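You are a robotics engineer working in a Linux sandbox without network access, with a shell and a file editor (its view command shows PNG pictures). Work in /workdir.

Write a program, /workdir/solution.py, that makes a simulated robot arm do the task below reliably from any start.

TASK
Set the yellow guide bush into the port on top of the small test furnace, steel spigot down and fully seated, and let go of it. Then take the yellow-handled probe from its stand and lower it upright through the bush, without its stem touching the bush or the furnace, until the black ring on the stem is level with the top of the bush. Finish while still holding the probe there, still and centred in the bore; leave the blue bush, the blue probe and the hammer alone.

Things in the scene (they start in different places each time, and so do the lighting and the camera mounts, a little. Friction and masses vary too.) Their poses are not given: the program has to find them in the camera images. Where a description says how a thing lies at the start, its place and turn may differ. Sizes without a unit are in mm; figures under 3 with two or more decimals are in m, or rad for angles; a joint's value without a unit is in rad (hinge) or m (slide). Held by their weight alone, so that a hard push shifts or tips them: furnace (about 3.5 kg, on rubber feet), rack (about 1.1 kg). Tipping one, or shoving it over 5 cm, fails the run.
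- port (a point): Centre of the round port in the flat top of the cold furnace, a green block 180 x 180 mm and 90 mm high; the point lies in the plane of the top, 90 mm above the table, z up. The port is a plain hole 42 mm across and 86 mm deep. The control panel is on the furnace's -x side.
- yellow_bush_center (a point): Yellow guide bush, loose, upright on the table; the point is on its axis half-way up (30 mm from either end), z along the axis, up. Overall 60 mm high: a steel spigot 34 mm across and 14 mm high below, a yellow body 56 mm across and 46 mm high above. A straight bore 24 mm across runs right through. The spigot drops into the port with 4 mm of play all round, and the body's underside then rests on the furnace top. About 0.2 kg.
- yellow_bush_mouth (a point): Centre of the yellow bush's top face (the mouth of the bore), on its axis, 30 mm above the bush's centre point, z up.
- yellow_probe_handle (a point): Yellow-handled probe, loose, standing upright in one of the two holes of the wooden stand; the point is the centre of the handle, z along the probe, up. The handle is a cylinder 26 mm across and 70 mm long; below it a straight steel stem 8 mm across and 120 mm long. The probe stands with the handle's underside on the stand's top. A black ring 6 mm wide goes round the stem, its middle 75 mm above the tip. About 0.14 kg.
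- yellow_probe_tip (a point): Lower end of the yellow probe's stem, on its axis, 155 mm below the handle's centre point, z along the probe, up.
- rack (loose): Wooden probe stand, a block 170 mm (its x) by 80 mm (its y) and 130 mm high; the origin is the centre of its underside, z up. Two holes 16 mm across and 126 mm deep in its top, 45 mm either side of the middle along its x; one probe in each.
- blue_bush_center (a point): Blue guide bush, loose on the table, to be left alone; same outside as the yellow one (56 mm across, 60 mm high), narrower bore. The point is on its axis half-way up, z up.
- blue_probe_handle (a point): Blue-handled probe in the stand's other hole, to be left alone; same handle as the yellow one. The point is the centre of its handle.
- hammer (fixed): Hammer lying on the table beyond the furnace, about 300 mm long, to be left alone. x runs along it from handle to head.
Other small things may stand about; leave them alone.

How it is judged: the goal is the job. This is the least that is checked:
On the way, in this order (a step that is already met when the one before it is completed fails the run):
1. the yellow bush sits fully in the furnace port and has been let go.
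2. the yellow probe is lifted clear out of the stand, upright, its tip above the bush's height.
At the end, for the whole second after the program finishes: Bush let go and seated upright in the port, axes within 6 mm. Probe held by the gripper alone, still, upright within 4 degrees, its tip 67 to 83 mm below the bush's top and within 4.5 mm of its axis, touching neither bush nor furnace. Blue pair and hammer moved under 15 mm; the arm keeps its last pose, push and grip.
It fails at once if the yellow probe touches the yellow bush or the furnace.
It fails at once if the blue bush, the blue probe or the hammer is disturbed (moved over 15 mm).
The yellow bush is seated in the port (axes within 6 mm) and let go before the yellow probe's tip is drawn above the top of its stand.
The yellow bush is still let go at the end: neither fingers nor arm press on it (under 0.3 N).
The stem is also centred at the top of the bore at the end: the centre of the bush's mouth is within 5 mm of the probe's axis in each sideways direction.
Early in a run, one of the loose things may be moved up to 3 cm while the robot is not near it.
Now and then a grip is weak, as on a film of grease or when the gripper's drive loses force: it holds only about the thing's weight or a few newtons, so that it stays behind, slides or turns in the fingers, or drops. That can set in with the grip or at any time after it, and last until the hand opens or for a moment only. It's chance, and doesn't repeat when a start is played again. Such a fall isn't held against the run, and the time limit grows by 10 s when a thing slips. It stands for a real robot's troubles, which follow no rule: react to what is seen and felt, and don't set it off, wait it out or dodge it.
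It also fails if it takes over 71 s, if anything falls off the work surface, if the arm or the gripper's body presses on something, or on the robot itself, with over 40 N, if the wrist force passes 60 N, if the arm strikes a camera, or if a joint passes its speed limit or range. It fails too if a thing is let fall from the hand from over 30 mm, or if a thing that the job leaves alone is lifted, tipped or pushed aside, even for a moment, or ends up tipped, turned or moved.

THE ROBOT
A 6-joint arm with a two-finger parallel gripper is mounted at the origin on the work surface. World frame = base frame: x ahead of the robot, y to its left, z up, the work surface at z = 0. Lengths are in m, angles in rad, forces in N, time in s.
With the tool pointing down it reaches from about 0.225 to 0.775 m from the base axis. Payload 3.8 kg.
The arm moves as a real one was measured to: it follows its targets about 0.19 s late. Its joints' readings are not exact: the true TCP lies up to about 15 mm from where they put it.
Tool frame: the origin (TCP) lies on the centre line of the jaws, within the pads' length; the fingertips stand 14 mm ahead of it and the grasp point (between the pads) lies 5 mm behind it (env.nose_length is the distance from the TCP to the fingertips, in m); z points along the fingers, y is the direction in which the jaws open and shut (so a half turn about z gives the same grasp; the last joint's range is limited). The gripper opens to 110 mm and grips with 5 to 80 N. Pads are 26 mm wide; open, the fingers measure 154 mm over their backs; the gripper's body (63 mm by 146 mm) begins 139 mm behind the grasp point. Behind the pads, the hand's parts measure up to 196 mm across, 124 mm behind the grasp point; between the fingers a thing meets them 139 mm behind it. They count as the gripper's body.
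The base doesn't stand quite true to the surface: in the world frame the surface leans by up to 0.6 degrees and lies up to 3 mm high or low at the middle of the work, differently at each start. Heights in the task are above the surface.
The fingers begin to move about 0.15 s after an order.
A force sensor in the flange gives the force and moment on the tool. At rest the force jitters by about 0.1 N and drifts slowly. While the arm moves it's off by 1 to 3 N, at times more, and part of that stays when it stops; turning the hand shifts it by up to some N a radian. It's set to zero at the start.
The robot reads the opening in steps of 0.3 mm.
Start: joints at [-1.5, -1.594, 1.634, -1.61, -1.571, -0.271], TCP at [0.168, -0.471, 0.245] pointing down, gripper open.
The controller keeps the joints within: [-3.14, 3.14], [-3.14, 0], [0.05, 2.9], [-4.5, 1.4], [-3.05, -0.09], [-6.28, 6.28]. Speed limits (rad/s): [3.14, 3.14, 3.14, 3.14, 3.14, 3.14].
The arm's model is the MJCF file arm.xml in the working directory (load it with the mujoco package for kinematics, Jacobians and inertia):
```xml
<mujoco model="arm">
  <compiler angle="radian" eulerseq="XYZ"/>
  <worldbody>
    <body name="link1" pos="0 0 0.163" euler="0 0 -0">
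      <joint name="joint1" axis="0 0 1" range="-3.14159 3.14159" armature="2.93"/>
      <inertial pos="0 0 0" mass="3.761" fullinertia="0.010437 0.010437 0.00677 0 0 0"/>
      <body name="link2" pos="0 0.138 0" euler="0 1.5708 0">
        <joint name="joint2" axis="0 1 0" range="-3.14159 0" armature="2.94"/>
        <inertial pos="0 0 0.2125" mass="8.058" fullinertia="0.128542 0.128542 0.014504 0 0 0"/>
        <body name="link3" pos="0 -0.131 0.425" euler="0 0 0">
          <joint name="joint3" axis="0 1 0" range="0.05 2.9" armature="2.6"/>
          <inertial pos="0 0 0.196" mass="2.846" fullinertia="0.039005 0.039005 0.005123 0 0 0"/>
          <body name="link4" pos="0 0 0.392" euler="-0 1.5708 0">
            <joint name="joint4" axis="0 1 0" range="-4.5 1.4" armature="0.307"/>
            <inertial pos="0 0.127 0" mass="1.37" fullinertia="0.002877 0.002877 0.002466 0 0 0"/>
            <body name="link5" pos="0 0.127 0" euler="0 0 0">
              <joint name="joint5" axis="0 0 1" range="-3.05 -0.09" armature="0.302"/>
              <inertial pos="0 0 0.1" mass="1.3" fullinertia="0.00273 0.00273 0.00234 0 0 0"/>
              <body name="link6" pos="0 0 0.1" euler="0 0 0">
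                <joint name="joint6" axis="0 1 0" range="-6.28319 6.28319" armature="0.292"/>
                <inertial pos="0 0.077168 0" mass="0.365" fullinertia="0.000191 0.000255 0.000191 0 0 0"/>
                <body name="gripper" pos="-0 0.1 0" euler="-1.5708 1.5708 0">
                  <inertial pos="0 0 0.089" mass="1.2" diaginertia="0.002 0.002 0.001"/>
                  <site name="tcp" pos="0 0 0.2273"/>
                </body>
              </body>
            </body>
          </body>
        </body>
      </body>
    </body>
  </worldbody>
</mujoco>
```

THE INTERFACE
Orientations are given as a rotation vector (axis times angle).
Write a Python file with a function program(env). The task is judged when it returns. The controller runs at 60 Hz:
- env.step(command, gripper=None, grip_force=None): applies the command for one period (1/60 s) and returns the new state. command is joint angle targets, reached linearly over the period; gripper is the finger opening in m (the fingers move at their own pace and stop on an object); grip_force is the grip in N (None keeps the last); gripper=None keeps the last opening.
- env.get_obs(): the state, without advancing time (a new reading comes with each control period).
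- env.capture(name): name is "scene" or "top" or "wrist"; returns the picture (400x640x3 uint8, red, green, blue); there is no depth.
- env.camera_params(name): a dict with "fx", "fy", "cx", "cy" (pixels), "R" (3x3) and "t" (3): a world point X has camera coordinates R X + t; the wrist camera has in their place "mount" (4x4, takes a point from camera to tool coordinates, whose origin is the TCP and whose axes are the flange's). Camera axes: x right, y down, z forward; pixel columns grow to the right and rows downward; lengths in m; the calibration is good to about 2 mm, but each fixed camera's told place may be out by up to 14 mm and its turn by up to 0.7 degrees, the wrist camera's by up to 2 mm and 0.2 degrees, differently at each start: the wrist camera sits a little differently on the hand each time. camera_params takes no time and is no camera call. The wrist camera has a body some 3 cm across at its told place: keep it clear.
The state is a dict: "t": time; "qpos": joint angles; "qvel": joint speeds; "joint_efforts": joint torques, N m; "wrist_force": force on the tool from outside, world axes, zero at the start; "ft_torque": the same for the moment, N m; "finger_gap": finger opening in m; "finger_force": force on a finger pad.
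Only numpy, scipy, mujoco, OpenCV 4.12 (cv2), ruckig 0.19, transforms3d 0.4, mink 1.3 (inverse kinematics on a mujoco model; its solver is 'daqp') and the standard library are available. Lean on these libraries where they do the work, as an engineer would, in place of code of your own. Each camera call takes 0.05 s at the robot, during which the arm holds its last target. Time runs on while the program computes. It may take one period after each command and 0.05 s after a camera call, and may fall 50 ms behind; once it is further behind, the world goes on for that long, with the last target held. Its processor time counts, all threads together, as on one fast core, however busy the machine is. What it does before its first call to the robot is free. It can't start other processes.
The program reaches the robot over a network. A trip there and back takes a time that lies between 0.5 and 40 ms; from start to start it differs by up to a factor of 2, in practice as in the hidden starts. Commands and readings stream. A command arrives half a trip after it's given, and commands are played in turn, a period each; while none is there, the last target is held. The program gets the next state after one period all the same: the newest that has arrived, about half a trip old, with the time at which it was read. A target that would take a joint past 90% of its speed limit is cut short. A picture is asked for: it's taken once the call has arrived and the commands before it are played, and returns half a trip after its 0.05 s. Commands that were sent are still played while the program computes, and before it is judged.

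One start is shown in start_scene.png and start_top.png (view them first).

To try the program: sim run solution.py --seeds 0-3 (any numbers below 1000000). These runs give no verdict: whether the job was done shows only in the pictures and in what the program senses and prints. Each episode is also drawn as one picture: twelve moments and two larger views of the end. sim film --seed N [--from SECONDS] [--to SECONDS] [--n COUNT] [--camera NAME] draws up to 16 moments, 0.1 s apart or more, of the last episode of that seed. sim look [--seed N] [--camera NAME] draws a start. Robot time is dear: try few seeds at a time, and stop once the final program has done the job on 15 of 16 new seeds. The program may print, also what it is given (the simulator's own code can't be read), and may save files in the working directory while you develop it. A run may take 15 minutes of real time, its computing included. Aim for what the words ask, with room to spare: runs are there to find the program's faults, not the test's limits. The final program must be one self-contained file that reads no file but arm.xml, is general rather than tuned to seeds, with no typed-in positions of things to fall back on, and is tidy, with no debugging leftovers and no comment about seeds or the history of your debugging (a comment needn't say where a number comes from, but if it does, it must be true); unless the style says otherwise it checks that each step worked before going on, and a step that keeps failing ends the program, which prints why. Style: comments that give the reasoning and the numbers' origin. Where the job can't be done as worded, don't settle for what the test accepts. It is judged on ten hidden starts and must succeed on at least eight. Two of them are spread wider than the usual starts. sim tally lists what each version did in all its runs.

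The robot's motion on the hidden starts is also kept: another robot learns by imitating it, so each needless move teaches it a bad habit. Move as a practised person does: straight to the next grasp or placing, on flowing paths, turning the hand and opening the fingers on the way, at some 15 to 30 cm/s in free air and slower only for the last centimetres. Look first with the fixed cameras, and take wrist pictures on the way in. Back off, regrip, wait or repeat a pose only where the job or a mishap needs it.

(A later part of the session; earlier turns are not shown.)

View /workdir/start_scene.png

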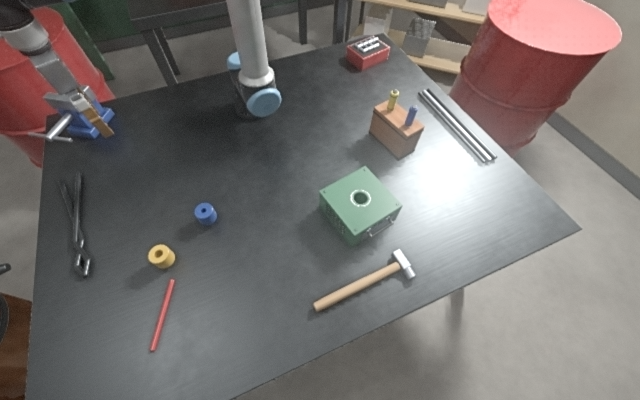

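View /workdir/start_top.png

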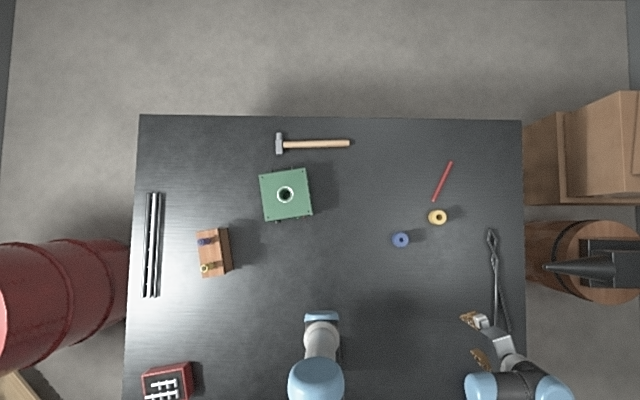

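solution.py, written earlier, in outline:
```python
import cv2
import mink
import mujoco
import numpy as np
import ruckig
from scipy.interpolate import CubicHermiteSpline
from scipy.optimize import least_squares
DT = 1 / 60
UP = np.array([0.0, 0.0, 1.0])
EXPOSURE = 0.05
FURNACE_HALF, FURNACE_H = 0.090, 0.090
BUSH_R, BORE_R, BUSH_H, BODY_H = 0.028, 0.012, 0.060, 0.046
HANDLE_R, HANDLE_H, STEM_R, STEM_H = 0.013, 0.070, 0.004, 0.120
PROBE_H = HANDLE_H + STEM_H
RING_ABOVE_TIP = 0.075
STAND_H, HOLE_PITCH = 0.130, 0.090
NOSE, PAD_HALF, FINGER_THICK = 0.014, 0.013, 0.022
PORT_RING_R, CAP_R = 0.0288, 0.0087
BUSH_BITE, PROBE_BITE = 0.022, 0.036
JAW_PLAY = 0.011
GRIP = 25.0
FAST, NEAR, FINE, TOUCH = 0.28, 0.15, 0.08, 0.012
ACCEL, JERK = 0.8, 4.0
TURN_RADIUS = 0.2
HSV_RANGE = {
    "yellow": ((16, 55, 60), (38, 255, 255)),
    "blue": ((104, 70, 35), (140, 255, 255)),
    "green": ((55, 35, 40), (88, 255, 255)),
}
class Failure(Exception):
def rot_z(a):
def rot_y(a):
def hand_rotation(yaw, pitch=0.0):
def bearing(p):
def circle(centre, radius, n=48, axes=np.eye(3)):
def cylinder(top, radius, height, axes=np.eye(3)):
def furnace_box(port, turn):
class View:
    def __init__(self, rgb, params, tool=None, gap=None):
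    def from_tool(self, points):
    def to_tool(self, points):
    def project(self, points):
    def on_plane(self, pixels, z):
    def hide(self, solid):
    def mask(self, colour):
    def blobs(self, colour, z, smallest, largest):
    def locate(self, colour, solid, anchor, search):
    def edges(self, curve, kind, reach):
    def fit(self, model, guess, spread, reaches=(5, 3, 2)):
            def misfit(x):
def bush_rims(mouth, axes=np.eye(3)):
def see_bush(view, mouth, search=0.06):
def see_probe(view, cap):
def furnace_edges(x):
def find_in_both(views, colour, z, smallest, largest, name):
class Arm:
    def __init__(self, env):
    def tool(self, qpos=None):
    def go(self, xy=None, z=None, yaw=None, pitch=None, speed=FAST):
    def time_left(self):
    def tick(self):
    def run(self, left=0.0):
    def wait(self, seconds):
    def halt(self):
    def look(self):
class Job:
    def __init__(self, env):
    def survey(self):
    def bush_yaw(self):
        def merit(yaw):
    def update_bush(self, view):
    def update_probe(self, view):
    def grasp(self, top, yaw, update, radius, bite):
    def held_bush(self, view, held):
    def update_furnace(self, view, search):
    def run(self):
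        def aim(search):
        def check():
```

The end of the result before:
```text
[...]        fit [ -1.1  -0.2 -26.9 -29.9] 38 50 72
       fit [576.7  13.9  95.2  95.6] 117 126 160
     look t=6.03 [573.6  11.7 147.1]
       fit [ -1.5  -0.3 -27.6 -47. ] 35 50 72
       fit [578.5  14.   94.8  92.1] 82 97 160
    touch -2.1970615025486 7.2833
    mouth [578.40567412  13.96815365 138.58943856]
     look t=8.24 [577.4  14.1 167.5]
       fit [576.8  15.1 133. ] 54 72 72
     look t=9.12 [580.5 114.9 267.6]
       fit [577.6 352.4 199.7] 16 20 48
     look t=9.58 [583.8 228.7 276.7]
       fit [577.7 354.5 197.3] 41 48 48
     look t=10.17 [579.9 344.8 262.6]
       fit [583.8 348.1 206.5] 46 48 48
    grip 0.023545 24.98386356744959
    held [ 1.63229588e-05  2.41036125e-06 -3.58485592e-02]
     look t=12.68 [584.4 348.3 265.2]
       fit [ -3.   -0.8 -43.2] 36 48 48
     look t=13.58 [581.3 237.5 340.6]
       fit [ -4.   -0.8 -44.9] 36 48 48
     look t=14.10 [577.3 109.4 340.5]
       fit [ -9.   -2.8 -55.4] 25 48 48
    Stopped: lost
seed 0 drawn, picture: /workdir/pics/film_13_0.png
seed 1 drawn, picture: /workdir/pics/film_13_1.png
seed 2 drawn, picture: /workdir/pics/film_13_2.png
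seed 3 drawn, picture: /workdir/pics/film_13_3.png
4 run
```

```bash
cd /workdir; python - <<'E'
import pickle,cv2,numpy as np
rows=[]
for s in range(4):
    P=pickle.load(open(f'dev/run{s}.pkl','rb'))['pics']
    rows.append(np.hstack([cv2.resize(P[min(i,len(P)-1)]['im'][135:315,230:350],None,fx=2.6,fy=2.6,interpolation=cv2.INTER_CUBIC) for i in (7,12,14,15,17,20)]))
cv2.imwrite('dev/z.png',np.vstack(rows)[...,::-1])
L=pickle.load(open(f'dev/run1.pkl','rb'))['log']
for q,g,o in L:
    if 3.2<o['t']<4.5 or 7.3<o['t']<8.1 or 11.1<o['t']<12.2: print('%.2f %.3f %.4f %.1f'%(o['t'],g,o['finger_gap'],o['finger_force']),o['wrist_force'].round(1))
E
```

View /workdir/dev/z.png

View /workdir/pics/film_13_1.png

```text
3.21 0.000 0.0781 0.0 [ 3.6  6.5 -0.6]
3.23 0.000 0.0781 0.0 [ 3.4  7.  -0.2]
3.24 0.000 0.0781 0.0 [ 3.   7.2 -0.5]
3.26 0.000 0.0781 0.0 [ 3.4  6.9 -0.3]
3.27 0.000 0.0781 0.0 [ 3.2  6.9 -0.2]
3.29 0.000 0.0781 0.0 [ 3.2  7.1 -0.1]
3.31 0.000 0.0781 0.0 [ 2.6  7.  -0.1]
3.33 0.000 0.0776 0.0 [2.5 7.  0.3]
3.34 0.000 0.0751 0.0 [ 2.4  7.  -0. ]
3.36 0.000 0.0712 0.0 [2.2 7.1 0.1]
3.38 0.000 0.0665 0.0 [2.4 7.2 0.2]
3.39 0.000 0.0609 0.0 [2.4 6.9 0.4]
3.41 0.000 0.0551 1.1 [ 0.8 -1.6  0.8]
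3.42 0.000 0.0532 25.0 [0.9 6.  2.9]
3.44 0.000 0.0532 25.0 [1.7 6.9 3.7]
3.46 0.000 0.0532 25.0 [2.  7.8 4.3]
3.48 0.000 0.0532 25.0 [2.4 7.9 4.4]
3.49 0.000 0.0532 25.0 [2.2 8.  4.4]
3.51 0.000 0.0532 25.0 [2.  8.2 4.5]
3.52 0.000 0.0532 25.0 [2.2 8.1 4.9]
3.54 0.000 0.0532 25.0 [2.1 8.2 4.5]
3.56 0.000 0.0532 25.0 [2.3 8.1 4.9]
3.58 0.000 0.0532 25.0 [2.4 8.1 5. ]
3.59 0.000 0.0532 25.0 [2.3 8.4 4.9]
3.61 0.000 0.0532 25.0 [2.1 8.4 5.2]
3.62 0.000 0.0532 25.0 [2.3 8.2 5.1]
3.64 0.000 0.0532 25.0 [2.5 8.4 5. ]
3.66 0.000 0.0532 25.0 [2.1 8.2 5. ]
3.67 0.000 0.0532 25.0 [2.1 8.2 5.4]
3.69 0.000 0.0532 25.0 [2.2 8.2 5.4]
3.71 0.000 0.0532 25.0 [2.2 8.5 5.1]
3.73 0.000 0.0532 25.0 [2.2 8.4 5.4]
3.74 0.000 0.0532 25.0 [2.1 8.5 5.4]
3.76 0.000 0.0532 25.0 [2.  8.2 5.2]
3.77 0.000 0.0532 25.0 [2.1 8.3 5.5]
3.79 0.000 0.0532 25.0 [2.1 8.6 5.3]
3.81 0.000 0.0532 25.0 [1.9 8.5 5.2]
3.83 0.000 0.0532 25.0 [2.2 8.4 4.8]
3.84 0.000 0.0532 25.0 [2.3 8.1 4.6]
3.86 0.000 0.0532 25.0 [2.6 8.1 3.6]
3.88 0.000 0.0532 25.0 [2.9 7.9 2.1]
3.89 0.000 0.0532 25.0 [3.4 7.  0.4]
3.91 0.000 0.0532 25.0 [ 2.9  7.2 -1.1]
3.92 0.000 0.0532 25.0 [ 3.1  7.3 -2.2]
3.94 0.000 0.0532 25.0 [ 3.   7.4 -2.6]
3.96 0.000 0.0532 25.0 [ 2.6  7.4 -2.7]
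3.98 0.000 0.0532 25.0 [ 2.4  7.3 -3.1]
3.99 0.000 0.0532 25.0 [ 2.2  7.  -2.9]
4.01 0.000 0.0532 25.0 [ 2.3  7.5 -3.5]
4.03 0.000 0.0532 25.0 [ 1.6  6.9 -3.5]
4.04 0.000 0.0532 25.0 [ 2.6  7.7 -3.6]
4.06 0.000 0.0532 25.0 [ 3.1  7.3 -3.7]
4.08 0.000 0.0532 25.0 [ 2.7  7.8 -4.1]
4.09 0.000 0.0532 25.0 [ 3.   7.2 -4.5]
4.11 0.000 0.0532 25.0 [ 3.8  7.3 -4.1]
4.12 0.000 0.0532 25.0 [ 2.6  6.2 -3.6]
4.14 0.000 0.0532 25.0 [ 2.9  7.6 -3.4]
4.16 0.000 0.0532 25.0 [ 3.   7.  -3.3]
4.17 0.000 0.0532 25.0 [ 3.   6.8 -3.3]
4.19 0.000 0.0532 25.0 [ 2.5  6.  -3.9]
4.21 0.000 0.0532 25.0 [ 3.2  6.5 -4.3]
4.22 0.000 0.0532 25.0 [ 3.2  6.6 -4. ]
4.24 0.000 0.0532 25.0 [ 3.   7.  -3.5]
4.26 0.000 0.0532 25.0 [ 3.1  5.9 -2.9]
4.28 0.000 0.0532 25.0 [ 3.5  7.1 -3.2]
4.29 0.000 0.0532 25.0 [ 2.9  7.4 -2.8]
4.31 0.000 0.0532 25.0 [ 4.1  6.7 -3.9]
4.33 0.000 0.0532 25.0 [ 2.2  6.9 -3.1]
4.34 0.000 0.0532 25.0 [ 2.6  6.9 -3. ]
4.36 0.000 0.0532 25.0 [ 3.8  6.8 -2.4]
4.38 0.000 0.0532 25.0 [ 3.2  6.5 -1.8]
4.39 0.000 0.0532 25.0 [ 2.7  6.3 -1.6]
4.41 0.000 0.0532 25.0 [ 2.5  7.1 -1.3]
4.42 0.000 0.0532 25.0 [ 2.7  5.2 -1.5]
4.44 0.000 0.0532 25.0 [ 2.9  6.1 -1.7]
4.46 0.000 0.0532 25.0 [ 2.7  6.4 -1.5]
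4.47 0.000 0.0532 25.0 [ 2.6  6.1 -1.9]
4.49 0.000 0.0532 25.0 [ 3.1  7.  -1.5]
7.32 0.000 0.0532 25.0 [ 1.7  8.4 -1.3]
7.33 0.000 0.0532 25.0 [ 1.7  8.7 -1.5]
7.35 0.000 0.0532 25.0 [ 1.6  8.2 -1.5]
7.37 0.000 0.0532 25.0 [ 1.8  8.3 -1.1]
7.38 0.000 0.0532 25.0 [ 1.9  8.2 -1.3]
7.40 0.000 0.0532 25.0 [ 2.2  8.4 -1.5]
7.42 0.000 0.0532 25.0 [ 1.6  8.4 -1.6]
7.43 0.000 0.0532 25.0 [ 1.9  8.7 -1.5]
7.45 0.000 0.0532 25.0 [ 1.7  8.8 -1.6]
7.47 0.000 0.0532 25.0 [ 1.7  8.5 -1.5]
7.48 0.000 0.0532 25.0 [ 1.6  8.9 -1.6]
7.50 0.000 0.0532 25.0 [ 1.6  9.  -1.3]
7.52 0.000 0.0532 25.0 [ 1.4  8.8 -1.2]
7.53 0.000 0.0532 25.0 [ 1.5  8.8 -1.9]
7.55 0.000 0.0532 25.0 [ 1.6  8.7 -1.7]
7.57 0.000 0.0532 25.0 [ 1.5  8.9 -1.6]
7.58 0.000 0.0532 25.0 [ 1.7  8.7 -1.5]
7.60 0.000 0.0532 25.0 [ 2.   9.  -1.7]
7.62 0.000 0.0532 25.0 [0.9 8.9 1.1]
7.63 0.000 0.0532 25.0 [1.2 8.6 4.1]
7.65 0.078 0.0532 25.0 [1.1 8.3 5.6]
7.67 0.078 0.0529 25.0 [1.  8.2 6.9]
7.68 0.078 0.0529 25.0 [0.9 8.2 8.6]
7.70 0.078 0.0529 25.0 [0.9 8.4 8.9]
7.72 0.078 0.0529 25.0 [1.  8.7 8.4]
7.73 0.078 0.0529 25.0 [1.2 8.8 7.1]
7.75 0.078 0.0529 25.0 [1.7 8.3 6.2]
7.77 0.078 0.0529 25.0 [2.  8.8 5.3]
7.78 0.078 0.0529 25.0 [2.3 8.5 4.4]
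7.80 0.078 0.0537 12.9 [2.3 8.8 4.7]
7.82 0.078 0.0562 0.0 [2.4 8.6 1.5]
7.83 0.078 0.0598 0.0 [2.3 8.8 0.5]
7.85 0.078 0.0645 0.0 [2.2 9.1 0.4]
7.87 0.078 0.0687 0.0 [2.4 8.8 0.4]
7.88 0.078 0.0715 0.0 [2.5 8.7 0.4]
7.90 0.078 0.0734 0.0 [2.5 8.7 0.4]
7.92 0.078 0.0748 0.0 [2.3 8.6 0.4]
7.93 0.078 0.0756 0.0 [2.6 8.7 0.5]
7.95 0.078 0.0765 0.0 [2.7 8.6 0.4]
7.97 0.078 0.0767 0.0 [2.9 8.5 0.5]
7.98 0.078 0.0773 0.0 [2.7 8.4 0.5]
8.00 0.078 0.0776 0.0 [2.7 8.7 0.7]
8.02 0.078 0.0776 0.0 [2.7 8.6 0.6]
8.03 0.078 0.0778 0.0 [2.7 8.5 0.5]
8.05 0.078 0.0778 0.0 [2.5 8.8 0.4]
8.07 0.078 0.0778 0.0 [2.4 9.  0.3]
8.08 0.078 0.0778 0.0 [2.6 8.7 0.5]
11.12 0.078 0.0781 0.0 [ 0.5 11.1  0. ]
11.13 0.078 0.0781 0.0 [ 0.2 11.1 -0.2]
11.15 0.078 0.0781 0.0 [ 0.8 10.6  0. ]
11.17 0.078 0.0781 0.0 [ 0.6 10.7  1. ]
11.18 0.078 0.0781 0.0 [ 0.3 11.4  0.8]
11.20 0.078 0.0781 0.0 [-0.1 10.8  0.7]
11.22 0.078 0.0781 0.0 [ 0.1 11.   0.5]
11.23 0.078 0.0781 0.0 [-0.  10.9  0.4]
11.25 0.078 0.0781 0.0 [ 0.5 11.2  0.2]
11.27 0.078 0.0781 0.0 [ 0.6 11.1 -0.1]
11.28 0.078 0.0781 0.0 [ 0.5 10.8  0.3]
11.30 0.078 0.0781 0.0 [ 0.4 11.4  0.1]
11.32 0.078 0.0781 0.0 [ 0.7 12.5  0.7]
11.33 0.078 0.0781 0.0 [ 0.5 11.9  0.7]
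11.35 0.078 0.0781 0.0 [ 1.  11.8 -0.3]
11.37 0.078 0.0781 0.0 [ 1.2 11.5  0.7]
11.38 0.078 0.0781 0.0 [ 1.  11.6  0.7]
11.40 0.078 0.0781 0.0 [ 0.6 10.9 -0.1]
11.42 0.078 0.0781 0.0 [ 0.8 11.1 -0.5]
11.43 0.078 0.0781 0.0 [-0.2 10.6 -0.7]
11.45 0.078 0.0781 0.0 [ 0.6 10.6 -0.2]
11.47 0.078 0.0781 0.0 [ 1.1 10.8 -0.3]
11.48 0.000 0.0781 0.0 [ 0.7 10.9 -0.2]
11.50 0.000 0.0781 0.0 [ 0.6 10.9 -0.1]
11.52 0.000 0.0781 0.0 [ 0.8 10.8 -0.1]
11.53 0.000 0.0781 0.0 [ 0.8 10.5 -0. ]
11.55 0.000 0.0781 0.0 [ 0.6 11.3  0.3]
11.57 0.000 0.0781 0.0 [ 0.6 11.2 -0.5]
11.58 0.000 0.0781 0.0 [ 0.8 11.4 -0.2]
11.60 0.000 0.0781 0.0 [ 0.2 11.5 -0.2]
11.62 0.000 0.0781 0.0 [-0.  11.2 -0.3]
11.63 0.000 0.0776 0.0 [ 0.2 11.1 -0.1]
11.65 0.000 0.0751 0.0 [ 0.5 10.9 -0.1]
11.67 0.000 0.0712 0.0 [ 0.3 10.6 -0.3]
11.68 0.000 0.0665 0.0 [ 0.2 10.6 -0.3]
11.70 0.000 0.0609 0.0 [ 0.1 10.7 -0.3]
11.72 0.000 0.0551 0.0 [ 0.3 10.6 -0.2]
11.73 0.000 0.0490 0.0 [ 0.5 10.9 -0.5]
11.75 0.000 0.0424 0.0 [ 0.5 11.2 -0.2]
11.77 0.000 0.0357 0.0 [ 0.5 11.1 -0.3]
11.78 0.000 0.0291 2.7 [ 0.9 10.2 -0.3]
11.80 0.000 0.0235 29.9 [-1.9 16.3 -1.3]
11.82 0.000 0.0235 25.0 [-0.3 11.6  1.5]
11.83 0.000 0.0235 25.0 [-0.2 10.2  1.4]
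11.85 0.000 0.0235 25.0 [-0.2 10.5  1.6]
11.87 0.000 0.0235 25.0 [-0.4 10.6  1.5]
11.88 0.000 0.0235 25.0 [-0.4 10.6  1.6]
11.90 0.000 0.0235 25.0 [-0.4 10.7  1.8]
11.92 0.000 0.0235 25.0 [-0.7 10.6  1.8]
11.93 0.000 0.0235 25.0 [-0.4 10.4  1.9]
11.95 0.000 0.0235 25.0 [-0.6 10.4  1.9]
11.97 0.000 0.0235 25.0 [-0.4 10.3  2. ]
11.98 0.000 0.0235 25.0 [-0.3 10.4  1.9]
12.00 0.000 0.0235 25.0 [-0.3 10.1  1.8]
12.02 0.000 0.0235 25.0 [-0.5 10.4  2.1]
12.03 0.000 0.0235 25.0 [-0.3 10.3  2.2]
12.05 0.000 0.0235 25.0 [-0.6 10.3  2.1]
12.07 0.000 0.0235 25.0 [-0.4 10.   2.1]
12.08 0.000 0.0235 25.0 [-0.4 10.2  2.1]
12.10 0.000 0.0235 25.0 [-0.5 10.5  2. ]
12.12 0.000 0.0235 25.0 [-0.5 10.4  2.1]
12.13 0.000 0.0235 25.0 [-0.6 10.3  1.8]
12.15 0.000 0.0235 25.0 [-0.4 10.5  1.4]
12.17 0.000 0.0235 25.0 [-0.2 10.5  0.7]
12.18 0.000 0.0235 25.0 [ 0.1 10.6 -0.3]
```

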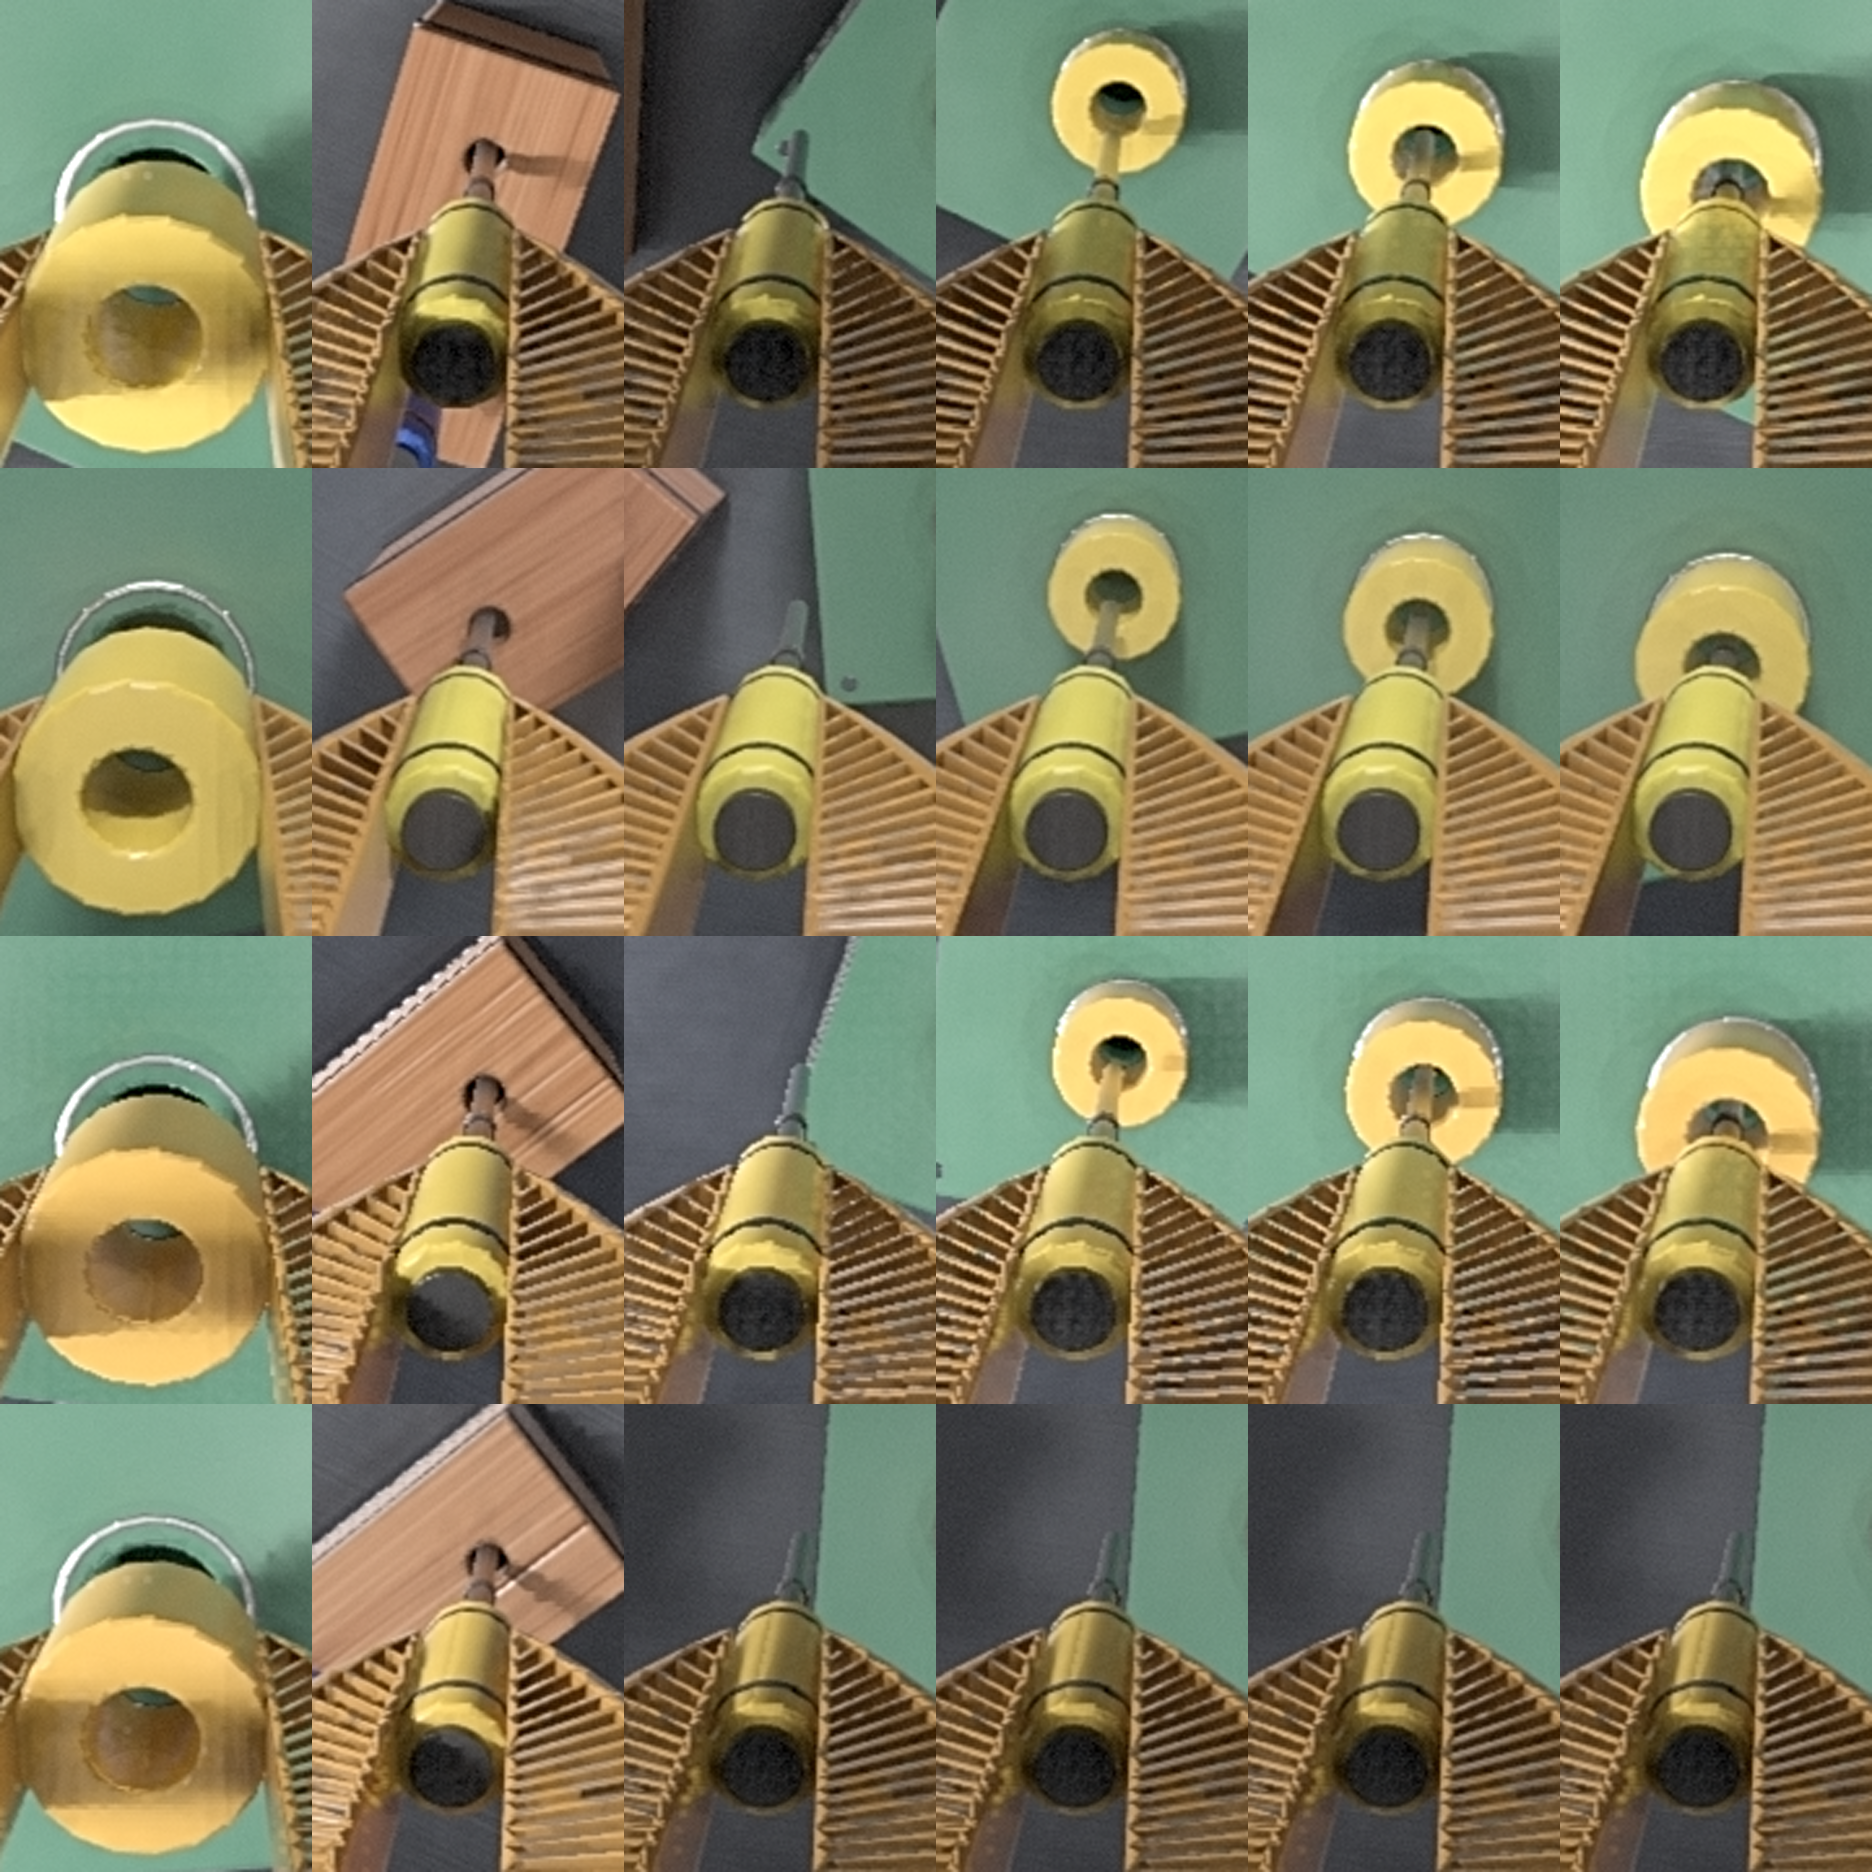

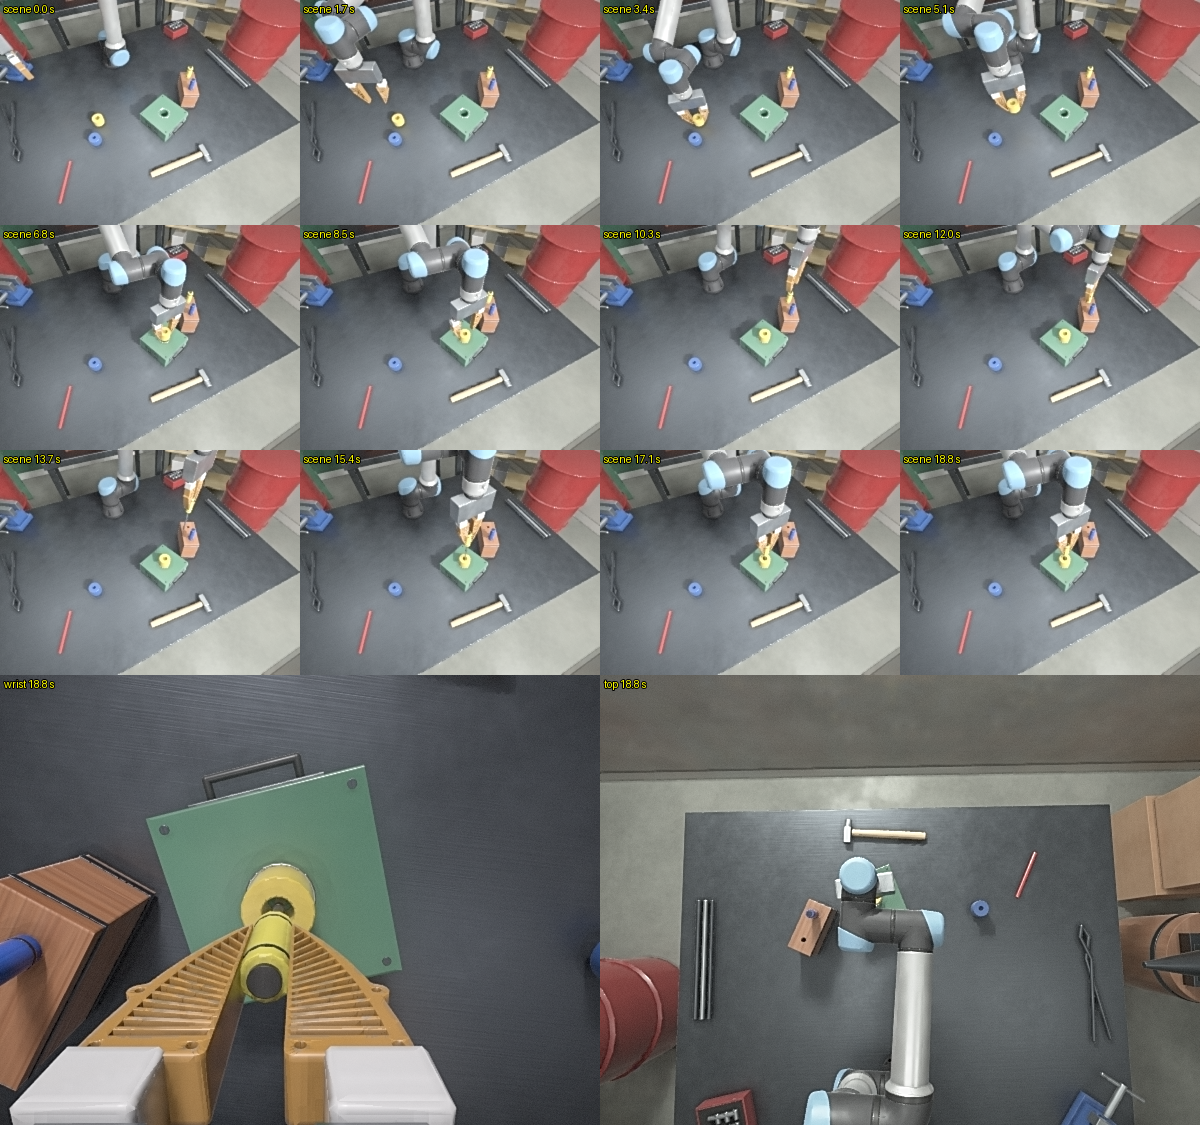

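```bash
cd /workdir; cat > dev/off.py <<'E'
import sys,pickle,io,contextlib; sys.path.insert(0,'/workdir')
from solution import *
import solution
np.set_printoptions(precision=1,suppress=True,linewidth=170)
M=mujoco.MjModel.from_xml_path('/workdir/arm.xml'); Dd=mujoco.MjData(M)
def fk(q):
    Dd.qpos[:]=q; mujoco.mj_kinematics(M,Dd)
    T=np.eye(4); T[:3,:3]=Dd.site_xmat[0].reshape(3,3); T[:3,3]=Dd.site_xpos[0]; return T
def wq(p,age=.05):
    a,b=p['a'],p['b']; return CubicHermiteSpline([a['t'],b['t']],[a['qpos'],b['qpos']],[a['qvel'],b['qvel']])(b['t']-age)
def wview(p):
    v=View(p['im'],p['P'],fk(wq(p)),p['b']['finger_gap']) if p['n']=='wrist' else View(p['im'],p['P']); v.rgb=p['im']; return v
def load(s): return pickle.load(open(f'/workdir/dev/run{s}.pkl','rb'))
def crop(v,c,w,k,curves=()):
    c=np.round(c).astype(int); o=c-w//2
    im=cv2.resize(cv2.warpAffine(v.rgb,np.c_[np.eye(2),-o],(w,w)),None,fx=k,fy=k,interpolation=cv2.INTER_CUBIC)
    for e,i in zip(*getattr(v,'dbg',((),()))): cv2.circle(im,tuple(np.round((e-o+.5)*k-.5).astype(int)),2,(0,0,255) if i else (255,0,0),-1)
    for X in curves: cv2.polylines(im,[np.round((v.project(X)-o+.5)*k-.5).astype(np.int32)],False,(0,255,255))
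    return im
def sheet(rows): cv2.imwrite('/workdir/dev/z.png',np.vstack([np.hstack(r) for r in rows])[...,::-1])
E
cat > dev/t1.py <<'E'
from off import *
def stand(x):
    R=rot_z(x[3]); c=[(.085,-.04),(.085,.04),(-.085,.04),(-.085,-.04)]
    return [(x[:3]+np.linspace([*c[k],0],[*c[(k+1)%4],0],26)[2:-2]@R.T,'step') for k in range(4)]
rows=[]
for s,cap,mz in((0,(.603,.317,.206),142.7),(1,(.468,.321,.203),137.3),(2,(.566,.367,.2),134.7),(3,(.584,.348,.203),133)):
    P=load(s)['pics']; row=[]
    for p in P[:2]:
        v=wview(p); Y=min((b[0] for b in v.blobs('yellow',.165,.015,.12)),key=lambda b:np.linalg.norm(b-cap))
        B=[b[0]-Y for b in v.blobs('blue',.165,.012,.12) if np.linalg.norm(b[0]-Y)<.13]; print(p['n'],[(np.linalg.norm(b),bearing(b)) for b in B])
    a=bearing(B[0]); print('prior stand z',mz-6)
    for i in(9,10,11):
        v=wview(P[i]); c=see_probe(v,np.array(cap))
        c=np.array(cap) if c is None else v.on_plane(v.project(c),mz/1e3+.064)
        g=c+rot_z(a)@[.045,0,-.07]
        v.hide(cylinder(c,.015,.07)); v.hide(cylinder(c+rot_z(a)@[.09,0,0],.018,.07))
        v.fit(stand,np.r_[g,a],np.array([.02,.02,.02,.2]),(8,4,2)); row.append(crop(v,v.project(g),220,2))
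    rows.append(row)
sheet(list(zip(*rows)))
E
cd dev; python t1.py
```

View /workdir/dev/z.png

```text
top []
scene [(np.float64(0.10273513323270315), np.float64(3.110352249325651))]
prior stand z 136.7
   fit [596.7 323.9 206.2] 46 48 48
   fit [ 560.1  302.7  153.2 3314.7] 34 45 88
   fit [599.  321.  204.3] 42 48 48
   fit [ 560.1  309.9  142.5 3314.5] 41 43 88
   fit [604.8 317.2 212. ] 48 48 48
   fit [ 562.2  310.7  141.3 3313.7] 63 68 88
top []
scene [(np.float64(0.087154722968193), np.float64(-0.4161849748682929))]
prior stand z 131.3
   fit [ 509.6  299.4  138.4 -395.4] 37 47 88
   fit [472.1 318.2 217.5] 26 26 48
   fit [ 510.4  303.4  137.  -394.2] 62 63 88
   fit [468.  320.8 202.9] 48 48 48
   fit [ 512.1  303.9  135.3 -394.5] 78 78 88
top []
scene [(np.float64(0.09332914457797925), np.float64(2.8403138728603836))]
prior stand z 128.7
   fit [556.6 389.5 187.7] 40 48 48
   fit [ 520.8  385.7  135.6 2843.4] 61 69 88
   fit [563.  372.  199.9] 42 48 48
   fit [ 524.7  382.9  141.9 2836.6] 59 59 88
   fit [565.7 366.7 199.4] 48 48 48
   fit [ 526.4  381.6  132.6 2829.7] 62 62 88
top []
scene [(np.float64(0.10189585667770108), np.float64(2.7430683777643443))]
prior stand z 127
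   fit [ 537.1  366.9  129.5 2767.9] 61 62 88
   fit [577.8 354.4 197.6] 41 48 48
   fit [ 541.1  366.1  137.9 2766.7] 52 64 88
   fit [583.9 348.1 206.7] 46 48 48
   fit [ 547.2  369.9  153.2 2757.1] 54 66 88
```

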